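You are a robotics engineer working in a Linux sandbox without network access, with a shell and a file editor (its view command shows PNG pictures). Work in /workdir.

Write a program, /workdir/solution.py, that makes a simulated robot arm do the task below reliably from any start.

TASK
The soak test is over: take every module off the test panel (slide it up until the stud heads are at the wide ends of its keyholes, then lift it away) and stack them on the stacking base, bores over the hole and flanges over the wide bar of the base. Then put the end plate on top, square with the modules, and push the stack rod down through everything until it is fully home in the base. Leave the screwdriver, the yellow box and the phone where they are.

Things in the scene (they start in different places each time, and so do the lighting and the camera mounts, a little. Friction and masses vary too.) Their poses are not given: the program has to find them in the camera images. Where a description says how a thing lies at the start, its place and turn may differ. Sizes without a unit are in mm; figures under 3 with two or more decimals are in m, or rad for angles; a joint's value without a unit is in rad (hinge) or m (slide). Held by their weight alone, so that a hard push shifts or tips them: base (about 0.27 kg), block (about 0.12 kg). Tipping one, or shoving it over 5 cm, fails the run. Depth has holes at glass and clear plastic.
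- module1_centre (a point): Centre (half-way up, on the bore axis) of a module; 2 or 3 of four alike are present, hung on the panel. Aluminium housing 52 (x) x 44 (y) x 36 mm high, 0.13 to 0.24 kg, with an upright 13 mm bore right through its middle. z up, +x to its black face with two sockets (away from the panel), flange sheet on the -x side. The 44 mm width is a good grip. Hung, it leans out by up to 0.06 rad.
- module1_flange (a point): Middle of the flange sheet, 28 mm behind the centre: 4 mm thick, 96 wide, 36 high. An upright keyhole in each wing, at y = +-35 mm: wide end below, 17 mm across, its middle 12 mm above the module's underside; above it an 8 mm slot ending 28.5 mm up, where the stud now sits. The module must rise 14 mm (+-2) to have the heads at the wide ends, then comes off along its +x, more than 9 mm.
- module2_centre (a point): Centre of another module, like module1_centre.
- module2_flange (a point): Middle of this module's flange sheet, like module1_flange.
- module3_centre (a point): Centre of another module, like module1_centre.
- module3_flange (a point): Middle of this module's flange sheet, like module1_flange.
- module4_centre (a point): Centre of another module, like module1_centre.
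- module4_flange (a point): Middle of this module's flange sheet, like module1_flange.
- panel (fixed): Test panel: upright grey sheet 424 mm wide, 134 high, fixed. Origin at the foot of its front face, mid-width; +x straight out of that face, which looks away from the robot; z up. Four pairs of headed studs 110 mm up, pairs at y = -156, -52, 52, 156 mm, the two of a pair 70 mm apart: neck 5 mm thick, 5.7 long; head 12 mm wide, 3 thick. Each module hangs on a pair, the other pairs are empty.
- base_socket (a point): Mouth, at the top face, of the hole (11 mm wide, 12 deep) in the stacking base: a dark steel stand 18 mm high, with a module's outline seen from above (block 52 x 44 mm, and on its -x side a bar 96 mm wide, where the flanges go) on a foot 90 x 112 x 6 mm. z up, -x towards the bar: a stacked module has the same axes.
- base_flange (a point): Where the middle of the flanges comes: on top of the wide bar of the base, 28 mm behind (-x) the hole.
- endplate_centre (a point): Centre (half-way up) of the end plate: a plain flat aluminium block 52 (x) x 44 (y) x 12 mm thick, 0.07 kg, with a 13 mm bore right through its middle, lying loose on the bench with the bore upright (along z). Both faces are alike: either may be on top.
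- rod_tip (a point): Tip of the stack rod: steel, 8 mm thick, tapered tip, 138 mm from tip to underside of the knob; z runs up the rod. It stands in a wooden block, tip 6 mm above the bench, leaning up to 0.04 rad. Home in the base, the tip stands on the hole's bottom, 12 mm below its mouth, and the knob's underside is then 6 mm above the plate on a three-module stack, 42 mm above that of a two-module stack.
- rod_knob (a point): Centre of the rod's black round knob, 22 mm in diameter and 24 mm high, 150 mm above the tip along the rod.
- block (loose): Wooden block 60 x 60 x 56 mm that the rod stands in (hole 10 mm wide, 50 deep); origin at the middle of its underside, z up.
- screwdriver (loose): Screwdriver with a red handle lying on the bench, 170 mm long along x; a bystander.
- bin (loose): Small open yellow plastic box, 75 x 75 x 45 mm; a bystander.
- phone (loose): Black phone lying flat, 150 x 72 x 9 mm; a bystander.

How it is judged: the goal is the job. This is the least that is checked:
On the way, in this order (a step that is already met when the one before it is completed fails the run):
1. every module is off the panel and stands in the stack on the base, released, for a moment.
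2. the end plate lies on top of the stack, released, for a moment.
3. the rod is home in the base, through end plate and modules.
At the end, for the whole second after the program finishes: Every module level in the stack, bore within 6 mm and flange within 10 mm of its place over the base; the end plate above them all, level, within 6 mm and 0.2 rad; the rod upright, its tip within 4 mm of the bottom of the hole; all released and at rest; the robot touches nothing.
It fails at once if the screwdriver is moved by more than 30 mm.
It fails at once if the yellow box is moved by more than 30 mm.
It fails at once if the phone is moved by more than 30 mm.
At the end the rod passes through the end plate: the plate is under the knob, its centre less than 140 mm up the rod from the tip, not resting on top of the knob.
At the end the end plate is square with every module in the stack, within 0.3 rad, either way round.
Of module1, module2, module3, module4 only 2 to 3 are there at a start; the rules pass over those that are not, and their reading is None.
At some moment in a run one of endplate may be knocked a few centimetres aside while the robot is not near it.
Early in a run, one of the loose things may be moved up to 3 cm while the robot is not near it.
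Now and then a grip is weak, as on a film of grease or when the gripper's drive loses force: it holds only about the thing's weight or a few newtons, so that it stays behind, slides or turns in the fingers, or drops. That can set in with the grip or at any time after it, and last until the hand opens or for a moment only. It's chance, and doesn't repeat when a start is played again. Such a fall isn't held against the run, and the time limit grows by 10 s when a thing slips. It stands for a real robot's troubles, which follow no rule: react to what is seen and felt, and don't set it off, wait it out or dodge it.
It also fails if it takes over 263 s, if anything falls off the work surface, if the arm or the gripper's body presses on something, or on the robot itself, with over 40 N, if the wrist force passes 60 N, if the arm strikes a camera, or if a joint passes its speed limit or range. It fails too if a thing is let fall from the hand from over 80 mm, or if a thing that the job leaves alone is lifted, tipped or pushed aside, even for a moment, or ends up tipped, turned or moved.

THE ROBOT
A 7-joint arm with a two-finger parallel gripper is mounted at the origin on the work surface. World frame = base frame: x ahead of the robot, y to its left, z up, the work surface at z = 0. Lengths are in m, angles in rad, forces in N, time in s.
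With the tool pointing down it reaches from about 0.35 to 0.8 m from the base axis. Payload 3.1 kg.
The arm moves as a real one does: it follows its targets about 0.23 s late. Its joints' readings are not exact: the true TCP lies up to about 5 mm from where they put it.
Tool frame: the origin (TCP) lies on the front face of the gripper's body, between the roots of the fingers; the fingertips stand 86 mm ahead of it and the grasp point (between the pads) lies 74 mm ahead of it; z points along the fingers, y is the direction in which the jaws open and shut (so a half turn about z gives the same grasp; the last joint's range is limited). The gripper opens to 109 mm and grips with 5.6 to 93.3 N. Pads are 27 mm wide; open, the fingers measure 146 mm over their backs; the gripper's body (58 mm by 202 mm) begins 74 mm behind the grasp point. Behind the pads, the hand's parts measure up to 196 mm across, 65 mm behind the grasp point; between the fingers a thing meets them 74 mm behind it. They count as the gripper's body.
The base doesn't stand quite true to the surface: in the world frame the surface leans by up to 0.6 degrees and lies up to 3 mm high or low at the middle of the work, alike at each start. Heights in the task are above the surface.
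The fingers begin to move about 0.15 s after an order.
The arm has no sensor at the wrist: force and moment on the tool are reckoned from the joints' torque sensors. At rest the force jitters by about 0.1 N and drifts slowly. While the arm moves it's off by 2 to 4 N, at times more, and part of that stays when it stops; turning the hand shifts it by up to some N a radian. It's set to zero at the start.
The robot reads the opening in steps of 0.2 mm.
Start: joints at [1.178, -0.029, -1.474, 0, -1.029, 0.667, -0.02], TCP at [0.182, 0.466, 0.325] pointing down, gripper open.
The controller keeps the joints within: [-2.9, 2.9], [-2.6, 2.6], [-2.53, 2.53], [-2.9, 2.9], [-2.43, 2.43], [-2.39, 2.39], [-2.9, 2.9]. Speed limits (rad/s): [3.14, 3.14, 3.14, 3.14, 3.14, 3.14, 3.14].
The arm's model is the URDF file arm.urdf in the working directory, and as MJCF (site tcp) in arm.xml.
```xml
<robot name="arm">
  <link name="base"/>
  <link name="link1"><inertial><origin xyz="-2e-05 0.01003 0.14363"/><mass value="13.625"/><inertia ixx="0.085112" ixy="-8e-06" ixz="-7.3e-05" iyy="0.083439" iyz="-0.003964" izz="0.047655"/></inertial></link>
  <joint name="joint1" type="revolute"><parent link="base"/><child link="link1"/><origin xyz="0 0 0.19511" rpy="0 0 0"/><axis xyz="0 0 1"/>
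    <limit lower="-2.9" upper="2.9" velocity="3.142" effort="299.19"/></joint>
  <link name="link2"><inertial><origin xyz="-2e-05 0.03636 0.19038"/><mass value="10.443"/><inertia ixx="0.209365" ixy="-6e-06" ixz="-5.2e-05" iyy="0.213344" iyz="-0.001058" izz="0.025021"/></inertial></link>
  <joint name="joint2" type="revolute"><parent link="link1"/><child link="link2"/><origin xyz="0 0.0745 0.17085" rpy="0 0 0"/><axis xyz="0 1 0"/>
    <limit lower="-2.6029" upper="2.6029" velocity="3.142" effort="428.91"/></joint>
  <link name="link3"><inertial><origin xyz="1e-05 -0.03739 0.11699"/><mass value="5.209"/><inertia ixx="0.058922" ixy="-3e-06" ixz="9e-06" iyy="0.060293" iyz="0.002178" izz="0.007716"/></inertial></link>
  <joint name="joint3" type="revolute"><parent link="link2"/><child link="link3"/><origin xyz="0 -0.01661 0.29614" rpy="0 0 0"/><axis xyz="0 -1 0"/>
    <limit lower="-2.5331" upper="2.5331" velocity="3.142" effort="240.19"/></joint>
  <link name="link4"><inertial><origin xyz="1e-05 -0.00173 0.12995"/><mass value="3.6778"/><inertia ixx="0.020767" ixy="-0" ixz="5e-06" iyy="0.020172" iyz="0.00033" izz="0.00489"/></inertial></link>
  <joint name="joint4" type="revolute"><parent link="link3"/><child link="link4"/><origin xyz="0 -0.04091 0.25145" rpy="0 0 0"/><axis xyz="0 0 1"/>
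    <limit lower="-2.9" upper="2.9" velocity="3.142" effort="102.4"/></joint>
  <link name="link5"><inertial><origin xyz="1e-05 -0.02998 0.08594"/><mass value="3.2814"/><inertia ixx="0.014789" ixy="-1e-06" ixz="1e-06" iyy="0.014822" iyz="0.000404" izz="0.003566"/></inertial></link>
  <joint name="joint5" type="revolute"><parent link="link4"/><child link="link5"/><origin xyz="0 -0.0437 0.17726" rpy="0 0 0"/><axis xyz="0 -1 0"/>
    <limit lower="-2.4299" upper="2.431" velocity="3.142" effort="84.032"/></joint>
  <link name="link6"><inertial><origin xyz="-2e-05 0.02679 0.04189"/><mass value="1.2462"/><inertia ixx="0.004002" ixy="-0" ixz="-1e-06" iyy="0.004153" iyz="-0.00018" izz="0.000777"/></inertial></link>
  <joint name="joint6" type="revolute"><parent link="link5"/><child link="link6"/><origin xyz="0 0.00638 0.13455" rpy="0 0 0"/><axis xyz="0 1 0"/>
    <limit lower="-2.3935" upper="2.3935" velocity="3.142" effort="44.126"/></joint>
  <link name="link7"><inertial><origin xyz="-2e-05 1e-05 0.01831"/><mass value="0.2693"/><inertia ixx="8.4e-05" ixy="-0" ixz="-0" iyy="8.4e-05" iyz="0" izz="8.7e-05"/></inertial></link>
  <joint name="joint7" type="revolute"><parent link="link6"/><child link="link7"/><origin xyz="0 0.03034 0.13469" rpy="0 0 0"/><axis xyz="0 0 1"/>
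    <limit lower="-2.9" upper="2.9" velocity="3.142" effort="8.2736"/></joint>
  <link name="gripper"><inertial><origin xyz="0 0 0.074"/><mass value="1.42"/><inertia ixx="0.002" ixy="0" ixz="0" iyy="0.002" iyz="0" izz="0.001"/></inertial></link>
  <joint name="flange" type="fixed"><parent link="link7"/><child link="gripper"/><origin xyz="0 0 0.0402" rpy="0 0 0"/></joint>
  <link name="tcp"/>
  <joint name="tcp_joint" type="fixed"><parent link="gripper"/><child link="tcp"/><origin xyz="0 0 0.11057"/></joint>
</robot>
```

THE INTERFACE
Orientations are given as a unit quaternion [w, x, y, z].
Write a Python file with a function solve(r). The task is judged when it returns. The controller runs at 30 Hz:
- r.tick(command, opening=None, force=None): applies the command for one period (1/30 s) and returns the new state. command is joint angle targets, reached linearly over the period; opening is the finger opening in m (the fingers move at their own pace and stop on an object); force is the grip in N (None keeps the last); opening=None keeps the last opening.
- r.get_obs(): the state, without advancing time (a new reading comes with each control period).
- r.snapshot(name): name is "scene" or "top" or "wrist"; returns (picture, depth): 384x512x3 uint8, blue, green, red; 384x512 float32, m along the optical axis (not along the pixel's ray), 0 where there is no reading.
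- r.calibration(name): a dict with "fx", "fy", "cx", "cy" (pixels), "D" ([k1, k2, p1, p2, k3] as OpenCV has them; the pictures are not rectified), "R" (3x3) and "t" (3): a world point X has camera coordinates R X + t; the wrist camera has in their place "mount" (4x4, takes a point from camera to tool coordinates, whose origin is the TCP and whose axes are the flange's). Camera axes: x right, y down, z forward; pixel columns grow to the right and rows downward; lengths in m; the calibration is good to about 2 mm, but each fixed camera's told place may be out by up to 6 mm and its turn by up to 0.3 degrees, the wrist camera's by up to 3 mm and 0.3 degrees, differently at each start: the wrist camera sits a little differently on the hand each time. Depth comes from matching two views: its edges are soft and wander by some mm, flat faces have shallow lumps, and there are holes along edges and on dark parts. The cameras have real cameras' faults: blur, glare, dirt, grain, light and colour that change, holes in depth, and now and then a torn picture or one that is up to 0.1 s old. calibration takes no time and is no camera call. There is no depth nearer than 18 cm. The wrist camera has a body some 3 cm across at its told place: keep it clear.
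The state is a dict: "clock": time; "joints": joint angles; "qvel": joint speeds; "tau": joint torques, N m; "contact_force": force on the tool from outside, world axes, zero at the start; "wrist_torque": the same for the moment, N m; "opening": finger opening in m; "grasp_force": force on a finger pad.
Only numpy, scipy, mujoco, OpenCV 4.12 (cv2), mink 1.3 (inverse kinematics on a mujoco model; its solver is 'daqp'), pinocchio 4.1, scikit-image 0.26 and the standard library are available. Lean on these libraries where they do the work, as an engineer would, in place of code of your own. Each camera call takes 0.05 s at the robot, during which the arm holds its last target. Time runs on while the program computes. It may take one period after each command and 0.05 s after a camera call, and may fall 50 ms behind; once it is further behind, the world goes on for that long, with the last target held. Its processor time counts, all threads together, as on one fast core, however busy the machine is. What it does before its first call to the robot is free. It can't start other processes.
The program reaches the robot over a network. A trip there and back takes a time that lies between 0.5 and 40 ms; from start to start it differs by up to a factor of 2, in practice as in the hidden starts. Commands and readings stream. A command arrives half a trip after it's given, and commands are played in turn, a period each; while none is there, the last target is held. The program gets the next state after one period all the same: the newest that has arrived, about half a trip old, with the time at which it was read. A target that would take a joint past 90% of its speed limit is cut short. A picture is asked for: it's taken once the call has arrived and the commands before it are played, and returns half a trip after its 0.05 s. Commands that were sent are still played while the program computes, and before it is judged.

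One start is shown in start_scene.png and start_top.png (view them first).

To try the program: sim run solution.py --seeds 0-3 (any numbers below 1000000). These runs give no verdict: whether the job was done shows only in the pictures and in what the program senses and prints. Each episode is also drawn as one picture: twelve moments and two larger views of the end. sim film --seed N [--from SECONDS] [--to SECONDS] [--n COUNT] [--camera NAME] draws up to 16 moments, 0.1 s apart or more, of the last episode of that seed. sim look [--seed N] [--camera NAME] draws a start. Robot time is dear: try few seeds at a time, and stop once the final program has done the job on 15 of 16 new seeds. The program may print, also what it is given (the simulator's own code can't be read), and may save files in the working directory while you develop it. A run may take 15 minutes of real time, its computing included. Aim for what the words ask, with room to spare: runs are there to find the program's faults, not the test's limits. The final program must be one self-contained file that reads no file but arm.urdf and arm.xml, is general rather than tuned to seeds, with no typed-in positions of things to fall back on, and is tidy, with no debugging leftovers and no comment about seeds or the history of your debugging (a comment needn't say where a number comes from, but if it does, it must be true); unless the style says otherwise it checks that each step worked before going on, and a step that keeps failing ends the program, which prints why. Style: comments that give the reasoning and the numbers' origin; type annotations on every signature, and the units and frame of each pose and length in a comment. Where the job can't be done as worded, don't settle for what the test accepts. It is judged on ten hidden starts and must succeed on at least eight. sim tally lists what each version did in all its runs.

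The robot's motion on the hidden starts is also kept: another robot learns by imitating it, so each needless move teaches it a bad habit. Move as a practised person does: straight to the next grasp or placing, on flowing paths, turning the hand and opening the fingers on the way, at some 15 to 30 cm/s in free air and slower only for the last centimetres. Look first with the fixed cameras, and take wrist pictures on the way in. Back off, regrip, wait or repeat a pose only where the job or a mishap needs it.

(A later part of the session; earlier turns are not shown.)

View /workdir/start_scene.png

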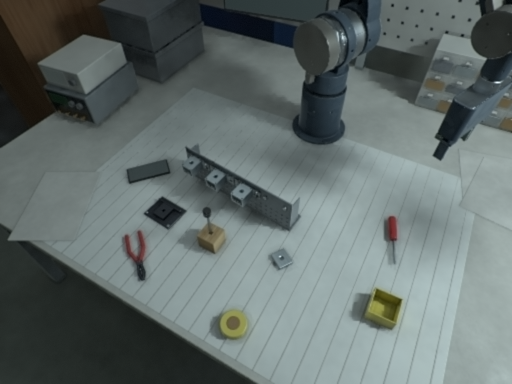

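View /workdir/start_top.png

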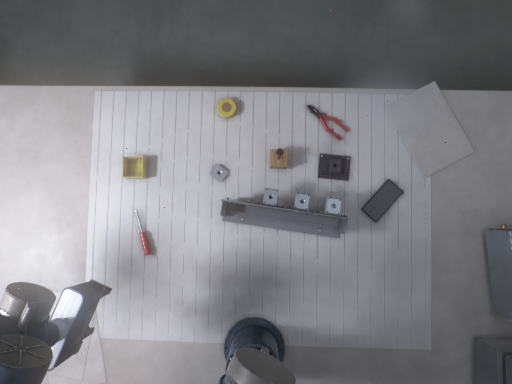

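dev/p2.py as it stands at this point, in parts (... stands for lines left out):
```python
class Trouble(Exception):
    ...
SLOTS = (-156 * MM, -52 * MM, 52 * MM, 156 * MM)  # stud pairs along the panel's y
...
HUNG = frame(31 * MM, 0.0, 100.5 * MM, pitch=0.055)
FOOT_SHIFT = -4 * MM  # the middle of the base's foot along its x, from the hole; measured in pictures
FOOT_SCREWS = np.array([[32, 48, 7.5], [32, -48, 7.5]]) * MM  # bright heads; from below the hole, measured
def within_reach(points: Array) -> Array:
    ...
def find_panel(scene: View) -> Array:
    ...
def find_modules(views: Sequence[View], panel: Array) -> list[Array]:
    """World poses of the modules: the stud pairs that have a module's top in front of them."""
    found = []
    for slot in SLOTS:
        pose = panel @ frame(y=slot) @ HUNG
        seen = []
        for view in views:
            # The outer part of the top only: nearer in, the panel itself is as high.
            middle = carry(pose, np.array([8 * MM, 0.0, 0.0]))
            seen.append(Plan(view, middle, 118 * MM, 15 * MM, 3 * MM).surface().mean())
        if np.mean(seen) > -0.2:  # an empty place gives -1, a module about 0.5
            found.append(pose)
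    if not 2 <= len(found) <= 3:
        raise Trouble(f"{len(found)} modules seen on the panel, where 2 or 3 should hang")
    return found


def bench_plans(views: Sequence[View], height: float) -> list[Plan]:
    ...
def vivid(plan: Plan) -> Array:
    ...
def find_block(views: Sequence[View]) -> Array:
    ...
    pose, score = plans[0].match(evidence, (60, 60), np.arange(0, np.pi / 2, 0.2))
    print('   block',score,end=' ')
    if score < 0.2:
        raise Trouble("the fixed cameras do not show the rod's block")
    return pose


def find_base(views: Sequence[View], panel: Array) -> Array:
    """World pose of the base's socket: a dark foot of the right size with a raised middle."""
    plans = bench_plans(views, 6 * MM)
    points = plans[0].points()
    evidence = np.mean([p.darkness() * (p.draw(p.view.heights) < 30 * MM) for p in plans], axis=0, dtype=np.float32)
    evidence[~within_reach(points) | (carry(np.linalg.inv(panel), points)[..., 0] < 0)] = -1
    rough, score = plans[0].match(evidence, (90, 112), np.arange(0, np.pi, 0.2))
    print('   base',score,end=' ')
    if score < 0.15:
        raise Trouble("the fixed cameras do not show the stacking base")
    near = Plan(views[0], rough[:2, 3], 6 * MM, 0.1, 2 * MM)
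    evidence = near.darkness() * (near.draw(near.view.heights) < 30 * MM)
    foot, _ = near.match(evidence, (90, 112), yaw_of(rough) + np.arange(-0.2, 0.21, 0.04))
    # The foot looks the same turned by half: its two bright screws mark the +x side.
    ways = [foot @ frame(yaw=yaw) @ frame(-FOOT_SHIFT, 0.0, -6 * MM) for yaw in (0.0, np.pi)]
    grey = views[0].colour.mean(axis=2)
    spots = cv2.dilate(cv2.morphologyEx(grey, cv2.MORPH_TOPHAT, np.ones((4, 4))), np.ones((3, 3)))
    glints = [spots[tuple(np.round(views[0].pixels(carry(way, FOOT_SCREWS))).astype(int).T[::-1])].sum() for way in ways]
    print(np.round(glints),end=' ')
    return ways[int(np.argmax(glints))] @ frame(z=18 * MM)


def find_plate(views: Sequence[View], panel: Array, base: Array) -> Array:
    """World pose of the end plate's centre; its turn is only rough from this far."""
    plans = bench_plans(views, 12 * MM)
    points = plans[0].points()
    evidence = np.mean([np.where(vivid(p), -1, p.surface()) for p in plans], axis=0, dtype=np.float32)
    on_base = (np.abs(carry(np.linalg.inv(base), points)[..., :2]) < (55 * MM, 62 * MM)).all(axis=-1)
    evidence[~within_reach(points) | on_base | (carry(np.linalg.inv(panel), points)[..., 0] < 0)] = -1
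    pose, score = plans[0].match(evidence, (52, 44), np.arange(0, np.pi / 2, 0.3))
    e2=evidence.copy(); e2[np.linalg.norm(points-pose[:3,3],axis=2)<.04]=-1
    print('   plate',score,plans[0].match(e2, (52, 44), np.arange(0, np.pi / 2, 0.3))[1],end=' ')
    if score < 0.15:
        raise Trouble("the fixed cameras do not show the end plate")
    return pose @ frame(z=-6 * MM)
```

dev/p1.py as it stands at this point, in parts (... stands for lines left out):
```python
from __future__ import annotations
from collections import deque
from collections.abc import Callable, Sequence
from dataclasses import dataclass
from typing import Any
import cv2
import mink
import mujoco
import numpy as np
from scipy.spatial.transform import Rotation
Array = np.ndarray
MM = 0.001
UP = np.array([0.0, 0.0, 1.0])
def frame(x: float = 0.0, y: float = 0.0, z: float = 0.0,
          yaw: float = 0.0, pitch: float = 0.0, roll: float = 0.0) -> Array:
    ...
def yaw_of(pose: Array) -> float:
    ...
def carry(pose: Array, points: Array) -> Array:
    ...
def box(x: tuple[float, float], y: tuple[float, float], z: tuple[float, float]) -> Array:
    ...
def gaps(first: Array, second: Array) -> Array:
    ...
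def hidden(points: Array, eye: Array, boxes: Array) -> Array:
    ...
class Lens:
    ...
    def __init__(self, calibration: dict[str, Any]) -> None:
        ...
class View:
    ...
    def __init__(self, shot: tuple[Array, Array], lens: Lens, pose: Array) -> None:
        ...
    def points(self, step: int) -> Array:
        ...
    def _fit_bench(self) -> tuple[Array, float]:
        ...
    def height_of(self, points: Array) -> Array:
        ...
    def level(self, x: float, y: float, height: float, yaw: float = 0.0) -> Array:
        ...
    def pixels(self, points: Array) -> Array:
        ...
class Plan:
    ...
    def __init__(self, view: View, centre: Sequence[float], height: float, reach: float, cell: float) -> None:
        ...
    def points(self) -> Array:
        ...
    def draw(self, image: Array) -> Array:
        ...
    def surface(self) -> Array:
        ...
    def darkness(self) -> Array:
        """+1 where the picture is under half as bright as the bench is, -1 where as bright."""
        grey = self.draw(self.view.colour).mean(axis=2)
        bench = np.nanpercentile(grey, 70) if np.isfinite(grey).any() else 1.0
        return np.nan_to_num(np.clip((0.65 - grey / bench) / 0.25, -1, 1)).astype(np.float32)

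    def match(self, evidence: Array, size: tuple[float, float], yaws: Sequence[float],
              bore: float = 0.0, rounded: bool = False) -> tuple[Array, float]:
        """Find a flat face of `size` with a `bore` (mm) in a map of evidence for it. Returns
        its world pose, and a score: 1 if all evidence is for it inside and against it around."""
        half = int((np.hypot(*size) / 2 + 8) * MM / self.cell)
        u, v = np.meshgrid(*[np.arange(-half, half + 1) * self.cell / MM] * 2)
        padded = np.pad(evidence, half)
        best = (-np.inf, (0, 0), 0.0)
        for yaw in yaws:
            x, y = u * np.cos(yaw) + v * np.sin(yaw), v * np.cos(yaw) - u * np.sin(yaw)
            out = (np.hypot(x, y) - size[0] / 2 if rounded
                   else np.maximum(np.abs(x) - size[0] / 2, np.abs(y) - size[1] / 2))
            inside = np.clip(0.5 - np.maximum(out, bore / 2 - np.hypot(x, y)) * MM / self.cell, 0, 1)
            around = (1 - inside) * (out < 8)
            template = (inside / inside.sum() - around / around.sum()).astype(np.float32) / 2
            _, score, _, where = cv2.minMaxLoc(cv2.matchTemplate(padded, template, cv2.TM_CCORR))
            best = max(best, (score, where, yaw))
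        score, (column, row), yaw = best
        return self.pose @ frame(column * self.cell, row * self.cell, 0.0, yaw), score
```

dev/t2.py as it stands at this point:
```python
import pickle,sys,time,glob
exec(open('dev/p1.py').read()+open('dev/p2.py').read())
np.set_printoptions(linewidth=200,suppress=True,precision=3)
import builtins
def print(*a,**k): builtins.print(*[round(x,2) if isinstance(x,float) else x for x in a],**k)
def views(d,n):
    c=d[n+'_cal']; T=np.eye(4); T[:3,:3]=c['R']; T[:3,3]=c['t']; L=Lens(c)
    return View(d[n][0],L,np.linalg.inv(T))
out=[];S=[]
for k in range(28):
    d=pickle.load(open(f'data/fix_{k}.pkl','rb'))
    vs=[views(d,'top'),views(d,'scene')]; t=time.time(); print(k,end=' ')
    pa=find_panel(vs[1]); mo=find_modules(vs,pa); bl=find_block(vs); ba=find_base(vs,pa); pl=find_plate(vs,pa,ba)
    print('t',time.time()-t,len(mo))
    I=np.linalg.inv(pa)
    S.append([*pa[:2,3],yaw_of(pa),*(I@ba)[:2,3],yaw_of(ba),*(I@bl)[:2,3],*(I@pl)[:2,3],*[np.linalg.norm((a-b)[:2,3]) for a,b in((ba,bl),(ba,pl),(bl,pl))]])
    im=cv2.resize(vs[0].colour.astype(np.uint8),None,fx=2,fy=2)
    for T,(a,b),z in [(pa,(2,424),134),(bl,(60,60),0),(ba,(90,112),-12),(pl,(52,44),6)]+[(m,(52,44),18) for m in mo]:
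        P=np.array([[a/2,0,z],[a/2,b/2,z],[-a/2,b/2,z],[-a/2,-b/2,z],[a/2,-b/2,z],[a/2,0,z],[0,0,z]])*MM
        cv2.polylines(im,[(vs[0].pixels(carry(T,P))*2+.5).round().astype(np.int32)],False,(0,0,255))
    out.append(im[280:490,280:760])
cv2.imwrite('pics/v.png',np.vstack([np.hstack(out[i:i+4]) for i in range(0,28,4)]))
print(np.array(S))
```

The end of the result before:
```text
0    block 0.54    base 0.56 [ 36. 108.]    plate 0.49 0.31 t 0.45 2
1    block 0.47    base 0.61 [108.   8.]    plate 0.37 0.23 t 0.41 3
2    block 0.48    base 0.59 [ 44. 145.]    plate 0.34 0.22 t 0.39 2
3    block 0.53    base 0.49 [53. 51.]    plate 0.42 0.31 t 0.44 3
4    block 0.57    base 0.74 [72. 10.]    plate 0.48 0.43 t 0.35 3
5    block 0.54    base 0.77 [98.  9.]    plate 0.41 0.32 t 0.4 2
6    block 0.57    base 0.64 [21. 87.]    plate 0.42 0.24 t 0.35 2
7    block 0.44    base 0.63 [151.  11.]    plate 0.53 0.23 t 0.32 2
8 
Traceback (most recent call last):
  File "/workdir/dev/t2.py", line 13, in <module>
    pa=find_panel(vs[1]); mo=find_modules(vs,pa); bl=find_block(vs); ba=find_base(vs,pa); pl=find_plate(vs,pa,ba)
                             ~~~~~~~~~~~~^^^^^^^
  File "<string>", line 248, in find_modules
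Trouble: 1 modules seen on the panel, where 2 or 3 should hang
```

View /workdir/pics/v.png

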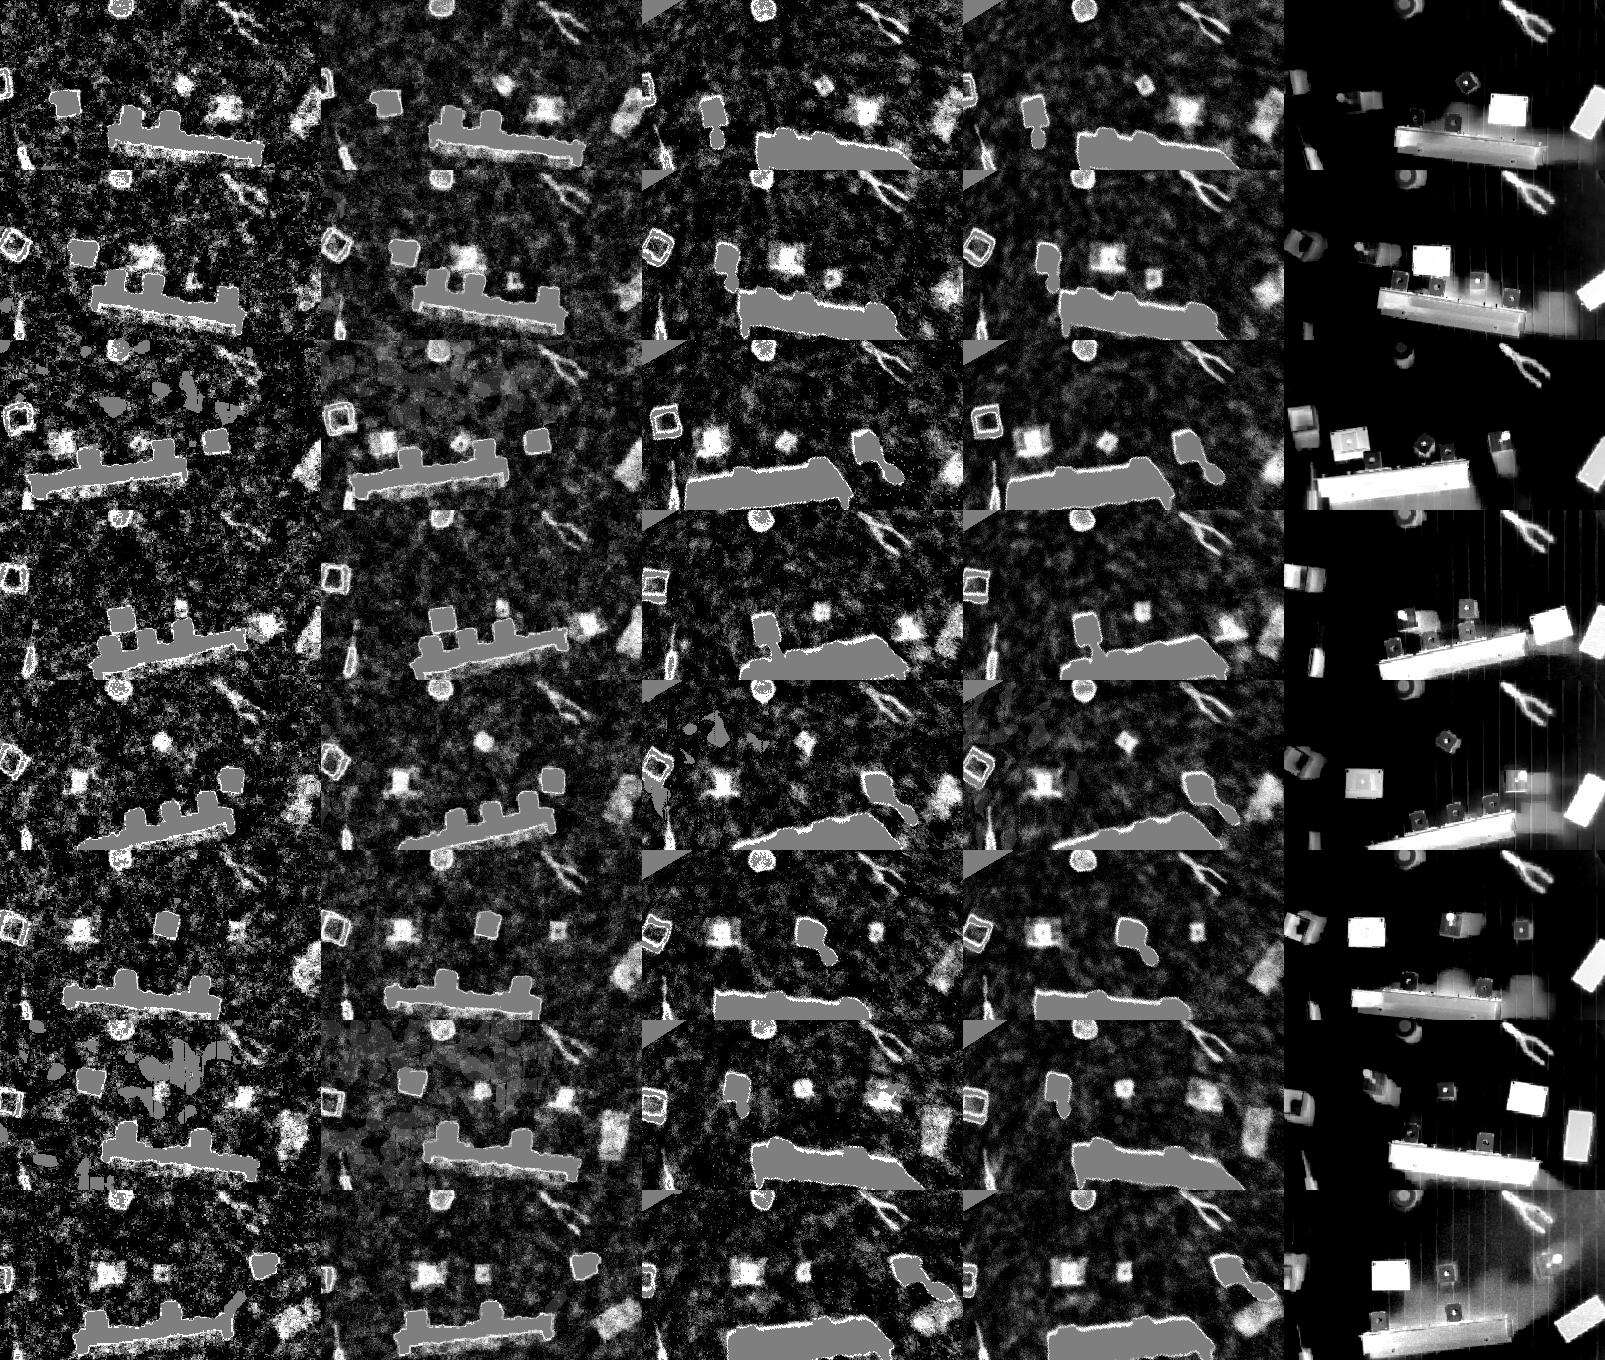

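```bash
cd /workdir; python3 - <<'E'
s=open('dev/p2.py').read()
a=s.index('    found = []\n    for slot'); b=s.index('    if not 2 <= len(found)')
s=s[:a]+'''    points = np.vstack([view.points(1) for view in views])
    x, y, z = carry(np.linalg.inv(panel), points[within_reach(points)]).T
    out = (x > 22 * MM) & (x < 62 * MM) & (z > 85 * MM) & (z < 140 * MM)  # clear of the sheet's depth noise
    counts = np.array([np.sum(out & (np.abs(y - slot) < 30 * MM)) for slot in SLOTS])
    print(counts,end=' ')
    found = [panel @ frame(y=slot) @ HUNG for slot, count in zip(SLOTS, counts) if count > 0.4 * counts.max()]
'''+s[b:]
a=s.index('    # The foot looks the same turned'); b=s.index('def find_plate')
s=s[:a]+'''    # From this far the foot looks the same turned by half; the wrist camera settles that.
    if foot[:3, 0] @ panel[:3, 0] < 0:
        foot = foot @ frame(yaw=np.pi)
    return foot @ frame(-FOOT_SHIFT, 0.0, 12 * MM)


'''+s[b:]
open('dev/p2.py','w').write(s)
E
python3 dev/t2.py
```

```text
0 [  0   0 361 317]    block 0.54    base 0.56    plate 0.49 0.31 t 0.37 2
1 [290   0 303 285]    block 0.47    base 0.61    plate 0.37 0.23 t 0.33 3
2 [325   0 347   0]    block 0.48    base 0.59    plate 0.34 0.22 t 0.46 2
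3 [  0 333 281 315]    block 0.53    base 0.49    plate 0.42 0.31 t 0.38 3
4 [254 269 266   0]    block 0.57    base 0.74    plate 0.48 0.43 t 0.45 3
5 [290   0 353   0]    block 0.54    base 0.77    plate 0.41 0.32 t 0.54 2
6 [  0 296   0 292]    block 0.57    base 0.64    plate 0.42 0.24 t 0.78 2
7 [  0 260   0 282]    block 0.44    base 0.63    plate 0.53 0.23 t 0.62 2
8 [  0 200 253   0]    block 0.52    base 0.51    plate 0.29 0.27 t 0.43 2
9 [293   0 327   0]    block 0.47    base 0.74    plate 0.53 0.19 t 0.49 2
10 [  0 325 314 355]    block 0.47    base 0.64    plate 0.18 0.18 t 0.49 3
11 [279   0 280 338]    block 0.56    base 0.78    plate 0.44 0.24 t 0.41 3
12 [281 286   0 385]    block 0.56    base 0.74    plate 0.4 0.22 t 0.4 3
13 [  0 319 341 348]    block 0.51    base 0.68    plate 0.47 0.44 t 0.59 3
14 [329   0   0 370]    block 0.53    base 0.79    plate 0.37 0.32 t 0.59 2
15 [290   0 247 274]    block 0.55    base 0.69    plate 0.47 0.3 t 0.52 3
16 [199   0 238   0]    block 0.46    base 0.61    plate 0.28 0.25 t 0.57 2
17 [272   0 300 349]    block 0.5    base 0.76    plate 0.41 0.2 t 0.52 3
18 [264 266   0 255]    block 0.5    base 0.62    plate 0.25 0.25 t 0.44 3
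19 [328   0   0 384]    block 0.47    base 0.59    plate 0.43 0.25 t 0.5 2
20 [  0 279 303 304]    block 0.57    base 0.72    plate 0.29 0.24 t 0.58 3
21 [  0 280 294 302]    block 0.52    base 0.52    plate 0.34 0.33 t 0.4 3
22 [  0 332 339   0]    block 0.53    base 0.7    plate 0.37 0.23 t 0.41 2
23 [312   0   0 281]    block 0.52    base 0.67    plate 0.42 0.27 t 0.45 2
24 [246 305   0   0]    block 0.49    base 0.63    plate 0.43 0.28 t 0.46 2
25 [  2 305 330 301]    block 0.5    base 0.67    plate 0.42 0.37 t 0.56 3
26 [250   0 275 300]    block 0.46    base 0.53    plate 0.45 0.26 t 0.55 3
27 [351   0 295   0]    block 0.47    base 0.7    plate 0.47 0.18 t 0.41 2
[[ 0.46  -0.078 -0.134  0.11  -0.101 -0.062  0.06   0.357  0.161  0.031  0.46   0.142  0.341]
 [ 0.49  -0.02  -0.169  0.113  0.078  0.     0.094  0.268  0.074 -0.065  0.191  0.148  0.333]
 [ 0.491  0.129  0.133  0.103  0.141  0.16   0.045 -0.309  0.071 -0.083  0.454  0.226  0.228]
 [ 0.46  -0.014  0.215  0.013 -0.315  0.2    0.114  0.109  0.111 -0.071  0.435  0.263  0.18 ]
 [ 0.436  0.004  0.24   0.19   0.197  0.     0.086 -0.238  0.25  -0.073  0.448  0.276  0.233]
 [ 0.44   0.052 -0.088  0.181  0.198 -0.     0.213 -0.045  0.22  -0.258  0.246  0.458  0.212]
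 [ 0.49  -0.06  -0.132  0.182 -0.167 -0.182  0.166  0.284  0.177  0.08   0.451  0.246  0.205]
 [ 0.479  0.021  0.112  0.164  0.124 -0.     0.137 -0.334  0.15  -0.042  0.459  0.166  0.293]
 [ 0.482 -0.122 -0.719  0.251 -0.239 -2.262  0.251 -0.053  0.169 -0.221  0.185  0.083  0.186]
 [ 0.512  0.165  0.294  0.16   0.095 -0.222  0.044 -0.336  0.151 -0.231  0.447  0.327  0.15 ]
 [ 0.517 -0.01   0.209  0.208  0.241  0.16   0.182  0.03   0.016 -0.189  0.213  0.471  0.274]
 [ 0.442 -0.082  0.044  0.186  0.175 -0.142  0.191  0.382  0.079 -0.066  0.207  0.263  0.461]
 [ 0.531  0.055 -0.161  0.183 -0.053  0.28   0.141  0.162  0.099 -0.157  0.219  0.134  0.321]
 [ 0.562 -0.058  0.042  0.119  0.263  0.36   0.152  0.04   0.022 -0.395  0.225  0.665  0.454]
 [ 0.447  0.001  0.154  0.221  0.063 -0.101  0.214 -0.139  0.025 -0.394  0.203  0.497  0.317]
 [ 0.46   0.025  0.157  0.155 -0.148 -0.222  0.139 -0.35   0.235  0.075  0.204  0.237  0.437]
 [ 0.398 -0.16  -0.502  0.1    0.278  0.2   -0.002  0.456  0.173  0.095  0.205  0.196  0.4  ]
 [ 0.477  0.05  -0.183  0.234 -0.017 -0.262  0.171  0.217  0.252 -0.179  0.242  0.163  0.404]
 [ 0.447  0.065  0.47   0.116 -0.11   0.2    0.231  0.107  0.134  0.146  0.245  0.257  0.104]
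 [ 0.499  0.04  -0.212  0.081  0.247 -0.     0.145  0.016  0.234 -0.17   0.24   0.444  0.206]
 [ 0.464  0.05  -0.419  0.208 -0.113 -0.04   0.114  0.079  0.318 -0.43   0.214  0.335  0.548]
 [ 0.444 -0.043 -0.199  0.125 -0.393  0.88   0.065  0.265  0.057 -0.345  0.661  0.083  0.61 ]
 [ 0.522  0.038  0.219  0.124 -0.09   0.2    0.072 -0.312  0.107  0.048  0.229  0.139  0.363]
 [ 0.427 -0.092 -0.376  0.045  0.373 -0.062  0.194 -0.03   0.241  0.143  0.43   0.302  0.18 ]
 [ 0.477 -0.067  0.116  0.187 -0.073  0.16   0.216  0.135  0.167  0.342  0.21   0.415  0.213]
 [ 0.434  0.04   0.107  0.14   0.071 -0.262  0.116 -0.133  0.19   0.221  0.205  0.159  0.362]
 [ 0.427 -0.001 -0.097  0.159 -0.284 -0.262  0.138  0.156  0.202  0.037  0.44   0.324  0.134]
 [ 0.51  -0.006  0.415  0.152  0.071  0.08  -0.026 -0.301  0.189 -0.073  0.412  0.148  0.314]]
```

View /workdir/pics/v.png

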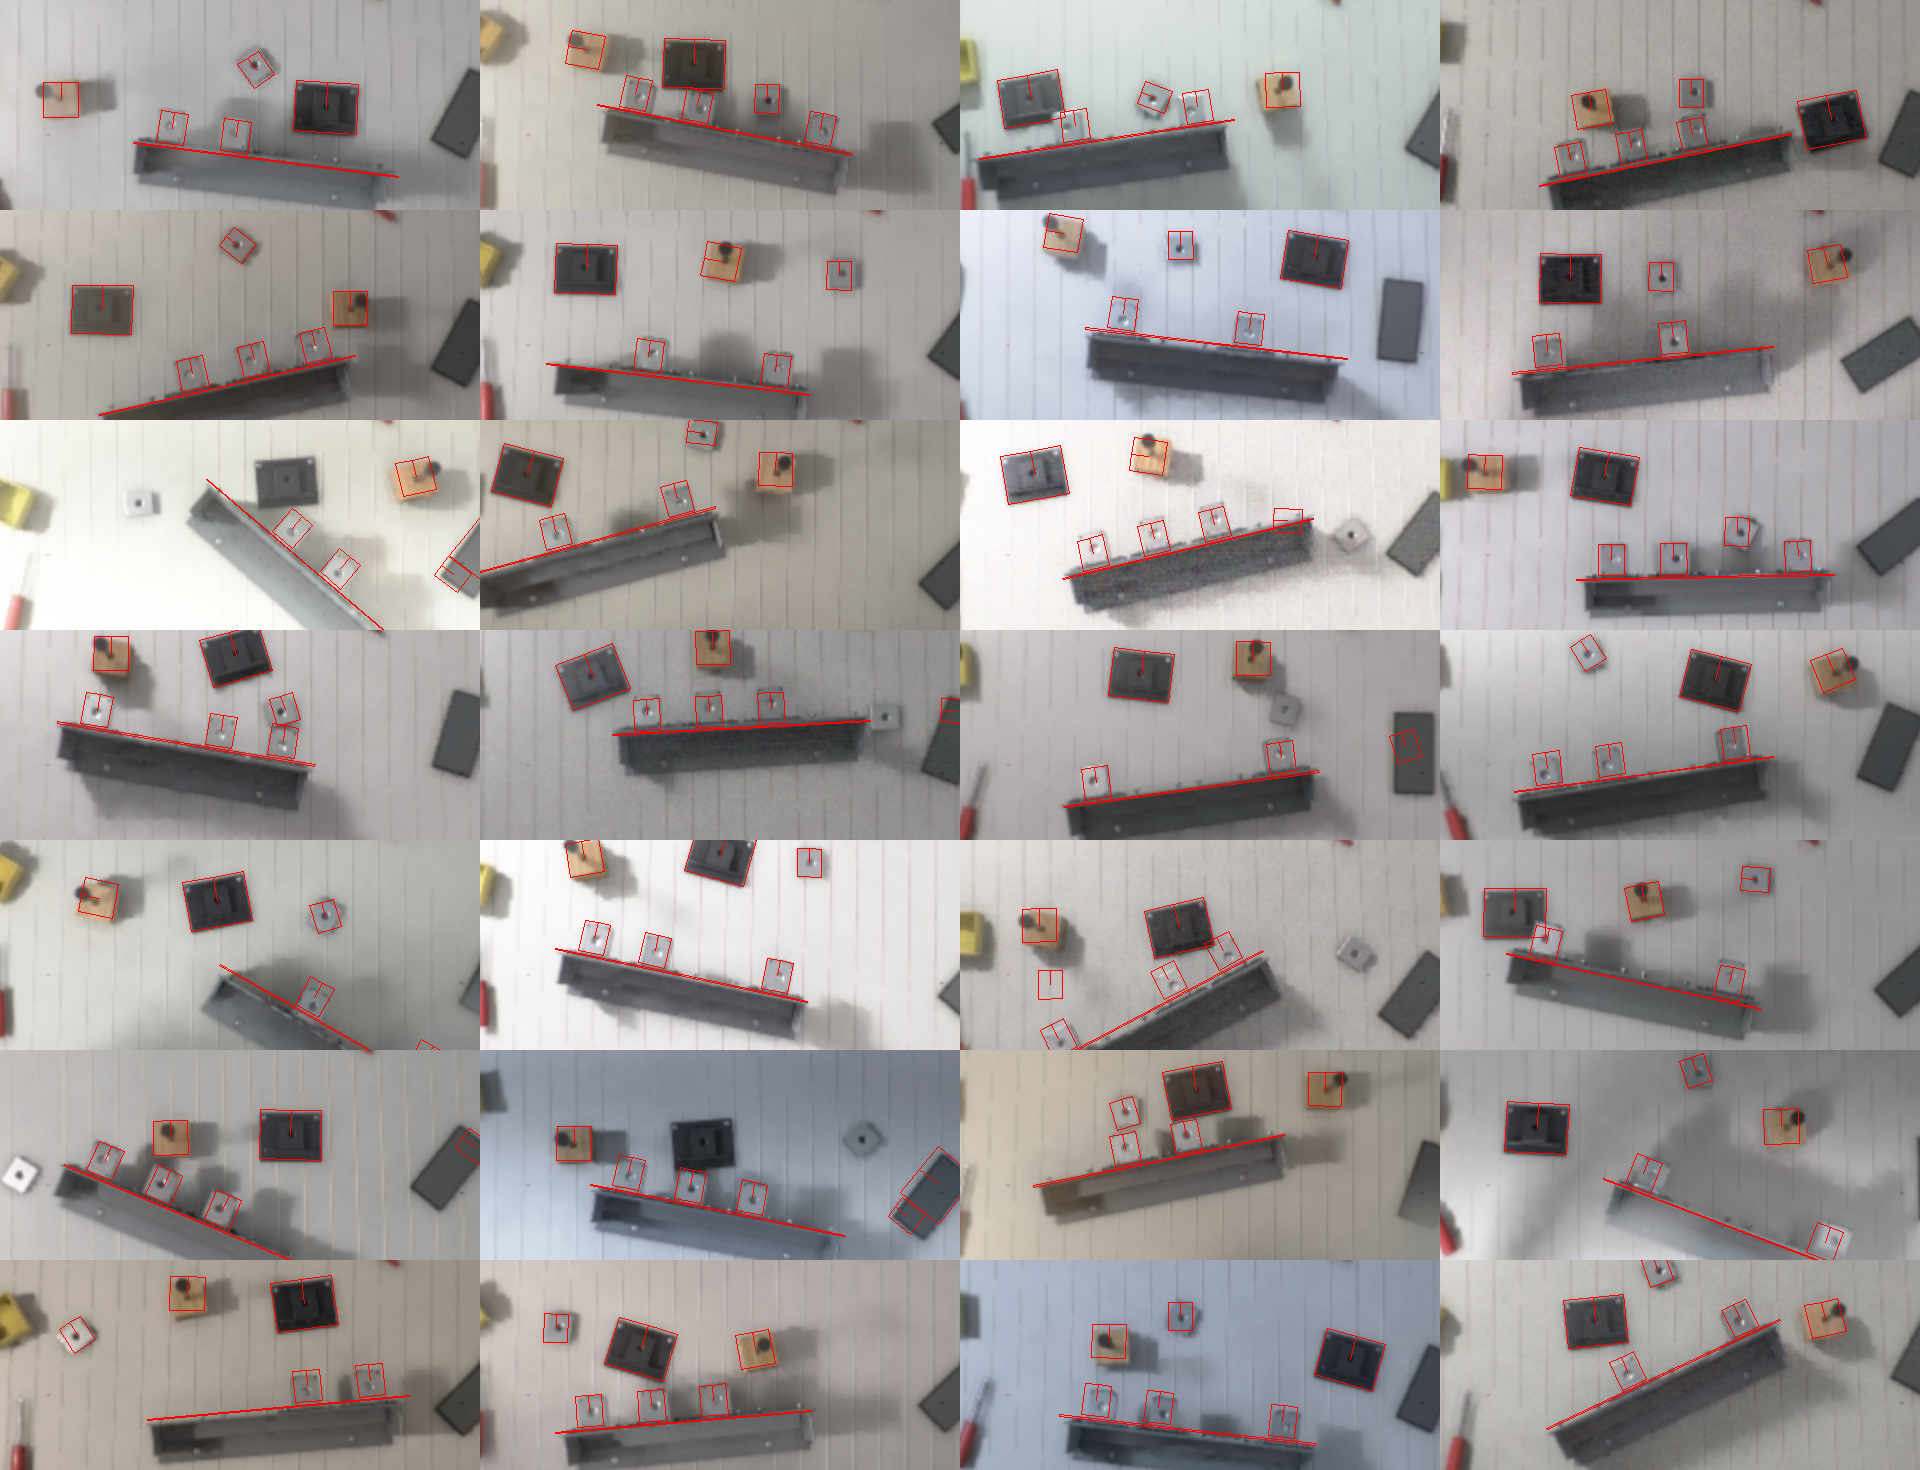

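```bash
cd /workdir; python3 - <<'E'
s=open('dev/p1.py').read()
s=s.replace('''bore: float = 0.0, rounded: bool = False) -> tuple[Array, float]:''','''bore: float = 0.0, rounded: bool = False, bonus: Array | float = 0.0) -> tuple[Array, float]:''')
s=s.replace("cv2.minMaxLoc(cv2.matchTemplate(padded, template, cv2.TM_CCORR))","cv2.minMaxLoc(cv2.matchTemplate(padded, template, cv2.TM_CCORR) + bonus)")
open('dev/p1.py','w').write(s)
s=open('dev/p2.py').read()
a=s.index('def find_base')
s=s[:a]+'''def covered(points: Array, boxes: Array) -> Array:
    """Which world points (m) lie under or over one of some level boxes."""
    return np.any([(np.abs(carry(inverse, points)[..., :2]) < 1).all(axis=-1)
                   for inverse in np.linalg.inv(boxes)], axis=0)


def find_base(views: Sequence[View], panel: Array) -> Array:
    """World pose of the base's socket: a dark foot of the right size, with a raised
    middle that tells it from the phone and from shadows."""
    plans = bench_plans(views, 6 * MM)
    evidence = np.mean([p.darkness() for p in plans], axis=0)
    evidence[~within_reach(plans[0].points())] = -1
    raised = cv2.blur(np.mean([p.surface() for p in bench_plans(views, 18 * MM)], axis=0), (9, 9))
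    rough, score = plans[0].match(evidence, (90, 112), np.arange(0, np.pi, 0.2), bonus=0.3 * raised)
    e2=evidence.copy(); e2[np.linalg.norm(plans[0].points()-rough[:3,3],axis=2)<.07]=-1
    print('   base',score,plans[0].match(e2, (90, 112), np.arange(0, np.pi, 0.2), bonus=0.3 * raised)[1],end=' ')
    if score < 0.15:
        raise Trouble("the fixed cameras do not show the stacking base")
    near = Plan(views[0], rough[:2, 3], 6 * MM, 0.1, 2 * MM)
    foot, _ = near.match(near.darkness(), (90, 112), yaw_of(rough) + np.arange(-0.2, 0.21, 0.04))
    # From this far the foot looks the same turned by half; the wrist camera settles that.
    if foot[:3, 0] @ panel[:3, 0] < 0:
        foot = foot @ frame(yaw=np.pi)
    return foot @ frame(-FOOT_SHIFT, 0.0, 12 * MM)


def dark_dots(plan: Plan) -> Array:
    """0 to 1: how clearly a cell lies at a round dark spot as wide as a bore."""
    grey = cv2.medianBlur(plan.view.colour.mean(axis=2), 3)  # the median drops dead pixels
    grey = np.nan_to_num(np.log(plan.draw(grey) + 10))
    step = round(12 * MM / plan.cell)
    around = [np.roll(grey, np.round(step * np.array([np.cos(a), np.sin(a)])).astype(int), (0, 1))
              for a in np.arange(8) * np.pi / 4]
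    dots = np.clip((np.min(around, axis=0) - grey) / 0.25, 0, 1)  # darker than on every side
    return cv2.dilate(dots, np.ones((5, 5)))  # the cameras disagree by up to a centimetre


def find_plate(views: Sequence[View], taken: Array) -> Array:
    """World pose of the end plate's centre: a low grey step with a dark bore, outside the
    `taken` boxes. Its turn is only rough from this far."""
    plans = bench_plans(views, 12 * MM)
    points = plans[0].points()
    evidence = np.mean([np.where(vivid(p), -1, p.surface()) for p in plans], axis=0, dtype=np.float32)
    dots = np.mean([dark_dots(p) * (p.surface() != 0) for p in plans], axis=0, dtype=np.float32)
    dots = np.mean([dark_dots(p) for p in plans], axis=0, dtype=np.float32)
    evidence[~within_reach(points) | covered(points, taken)] = -1
    pose, score = plans[0].match(evidence, (52, 44), np.arange(0, np.pi / 2, 0.3), bonus=0.4 * dots)
    e2=evidence.copy(); m=np.linalg.norm(points-pose[:3,3],axis=2)<.04; e2[m]=-1; dots[m]=0
    print('   plate',score,plans[0].match(e2, (52, 44), np.arange(0, np.pi / 2, 0.3),bonus=.4*dots)[1],end=' ')
    if score < 0.15:
        raise Trouble("the fixed cameras do not show the end plate")
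    return pose @ frame(z=-6 * MM)
'''
open('dev/p2.py','w').write(s)
s=open('dev/p1.py').read()
s=s.replace('''        return np.nan_to_num(np.clip((0.65 - grey / bench) / 0.25, -1, 1)).astype(np.float32)''','''        dark = np.nan_to_num(np.clip((0.65 - grey / bench) / 0.25, -1, 1))
        return np.where(self.draw(self.view.heights) > 30 * MM, 0, dark).astype(np.float32)''')
open('dev/p1.py','w').write(s)
s=open('dev/t2.py').read()
s=s.replace("find_plate(vs,pa,ba)","find_plate(vs,np.array([pa@box((-70,15),(-220,220),(0,134)),ba@box((-55,47),(-62,62),(-18,0))]))")
open('dev/t2.py','w').write(s)
E
python3 dev/t2.py
```

View /workdir/pics/v.png

```text
0 [  0   0 361 317]    block 0.54    base 0.74 0.4    plate 0.89 0.38 t 0.72 2
1 [290   0 303 285]    block 0.47    base 0.75 0.36    plate 0.7 0.37 t 0.51 3
2 [325   0 347   0]    block 0.48    base 0.76 0.44    plate 0.74 0.36 t 0.59 2
3 [  0 333 281 315]    block 0.53    base 0.64 0.39    plate 0.82 0.37 t 0.54 3
4 [254 269 266   0]    block 0.57    base 0.86 0.42    plate 0.88 0.32 t 0.55 3
5 [290   0 353   0]    block 0.54    base 0.95 0.35    plate 0.81 0.4 t 0.58 2
6 [  0 296   0 292]    block 0.57    base 0.84 0.43    plate 0.82 0.37 t 0.51 2
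7 [  0 260   0 282]    block 0.44    base 0.86 0.41    plate 0.93 0.44 t 0.56 2
8 [  0 200 253   0]    block 0.52    base 0.72 0.38    plate 0.82 0.44 t 0.54 2
9 [293   0 327   0]    block 0.47    base 0.85 0.36    plate 0.93 0.32 t 0.58 2
10 [  0 325 314 355]    block 0.47    base 0.8 0.41    plate 0.64 0.37 t 0.62 3
11 [279   0 280 338]    block 0.56    base 0.96 0.47    plate 0.77 0.41 t 0.7 3
12 [281 286   0 385]    block 0.56    base 0.93 0.42    plate 0.8 0.4 t 0.53 3
13 [  0 319 341 348]    block 0.51    base 0.89 0.52    plate 0.75 0.41 t 0.54 3
14 [329   0   0 370]    block 0.53    base 1.02 0.52    plate 0.46 0.36 t 0.59 2
15 [290   0 247 274]    block 0.55    base 0.89 0.36    plate 0.87 0.37 t 0.54 3
16 [199   0 238   0]    block 0.46    base 0.81 0.35    plate 0.67 0.4 t 0.51 2
17 [272   0 300 349]    block 0.5    base 1.01 0.36    plate 0.75 0.4 t 0.63 3
18 [264 266   0 255]    block 0.5    base 0.85 0.37    plate 0.66 0.38 t 0.56 3
19 [328   0   0 384]    block 0.47    base 0.84 0.39    plate 0.81 0.43 t 0.49 2
20 [  0 279 303 304]    block 0.57    base 0.87 0.32    plate 0.72 0.36 t 0.7 3
21 [  0 280 294 302]    block 0.52    base 0.67 0.41    plate 0.73 0.44 t 0.52 3
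22 [  0 332 339   0]    block 0.53    base 0.89 0.49    plate 0.77 0.39 t 0.51 2
23 [312   0   0 281]    block 0.52    base 0.85 0.29    plate 0.82 0.4 t 0.61 2
24 [246 305   0   0]    block 0.49    base 0.86 0.37    plate 0.83 0.4 t 0.51 2
25 [  2 305 330 301]    block 0.5    base 0.81 0.4    plate 0.82 0.4 t 0.56 3
26 [250   0 275 300]    block 0.46    base 0.74 0.36    plate 0.85 0.34 t 0.67 3
27 [351   0 295   0]    block 0.47    base 0.88 0.38    plate 0.87 0.34 t 0.6 2
[[ 0.46  -0.078 -0.134  0.11  -0.101 -0.062  0.06   0.357  0.161  0.031  0.46   0.142  0.341]
 [ 0.49  -0.02  -0.169  0.113  0.078  0.     0.094  0.268  0.074 -0.065  0.191  0.148  0.333]
 [ 0.491  0.129  0.133  0.103  0.141  0.16   0.045 -0.309  0.071 -0.083  0.454  0.226  0.228]
 [ 0.46  -0.014  0.215  0.012 -0.317  0.28   0.114  0.109  0.111 -0.071  0.437  0.265  0.18 ]
 [ 0.436  0.004  0.24   0.19   0.197  0.     0.086 -0.238  0.25  -0.073  0.448  0.276  0.233]
 [ 0.44   0.052 -0.088  0.181  0.198 -0.     0.213 -0.045  0.22  -0.258  0.246  0.458  0.212]
 [ 0.49  -0.06  -0.132  0.182 -0.167 -0.182  0.166  0.284  0.177  0.08   0.451  0.246  0.205]
 [ 0.479  0.021  0.112  0.164  0.124 -0.     0.137 -0.334  0.15  -0.042  0.459  0.166  0.293]
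 [ 0.482 -0.122 -0.719  0.104  0.118  0.04   0.251 -0.053 -0.102  0.302  0.226  0.276  0.501]
 [ 0.512  0.165  0.294  0.16   0.095 -0.222  0.044 -0.336  0.151 -0.231  0.447  0.327  0.15 ]
 [ 0.517 -0.01   0.209  0.208  0.241  0.12   0.182  0.03  -0.035 -0.297  0.213  0.59   0.391]
 [ 0.442 -0.082  0.044  0.186  0.175 -0.142  0.191  0.382  0.079 -0.066  0.207  0.263  0.461]
 [ 0.531  0.055 -0.161  0.183 -0.053  0.28   0.141  0.162  0.099 -0.157  0.219  0.134  0.321]
 [ 0.562 -0.058  0.042  0.119  0.263  0.36   0.152  0.04   0.011 -0.266  0.225  0.54   0.337]
 [ 0.447  0.001  0.154  0.221  0.063 -0.101  0.214 -0.139  0.114 -0.185  0.203  0.27   0.11 ]
 [ 0.46   0.025  0.157  0.155 -0.148 -0.222  0.139 -0.35   0.235  0.075  0.204  0.237  0.437]
 [ 0.398 -0.16  -0.502  0.1    0.278  0.2   -0.002  0.456  0.176  0.097  0.205  0.196  0.4  ]
 [ 0.477  0.05  -0.183  0.234 -0.017 -0.262  0.171  0.217  0.252 -0.179  0.242  0.163  0.404]
 [ 0.447  0.065  0.47   0.116 -0.11   0.2    0.231  0.107 -0.077 -0.366  0.245  0.32   0.563]
 [ 0.499  0.04  -0.212  0.079  0.246 -0.     0.145  0.016  0.231 -0.171  0.24   0.444  0.205]
 [ 0.464  0.05  -0.419  0.208 -0.113 -0.04   0.114  0.079 -0.057  0.296  0.214  0.488  0.277]
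 [ 0.444 -0.043 -0.199  0.115  0.045  0.08   0.065  0.265  0.176 -0.227  0.226  0.278  0.504]
 [ 0.522  0.038  0.219  0.124 -0.09   0.2    0.072 -0.312  0.107  0.048  0.229  0.139  0.363]
 [ 0.427 -0.092 -0.376  0.045  0.373 -0.062  0.194 -0.03   0.241  0.143  0.43   0.302  0.18 ]
 [ 0.477 -0.067  0.116  0.187 -0.073  0.16   0.216  0.135  0.167  0.342  0.21   0.415  0.213]
 [ 0.434  0.04   0.107  0.14   0.071 -0.262  0.116 -0.133  0.19   0.221  0.205  0.159  0.362]
 [ 0.427 -0.001 -0.097  0.159 -0.284 -0.262  0.138  0.156  0.202  0.037  0.44   0.324  0.134]
 [ 0.51  -0.006  0.415  0.152  0.071  0.08  -0.026 -0.301  0.189 -0.073  0.412  0.148  0.314]]
```

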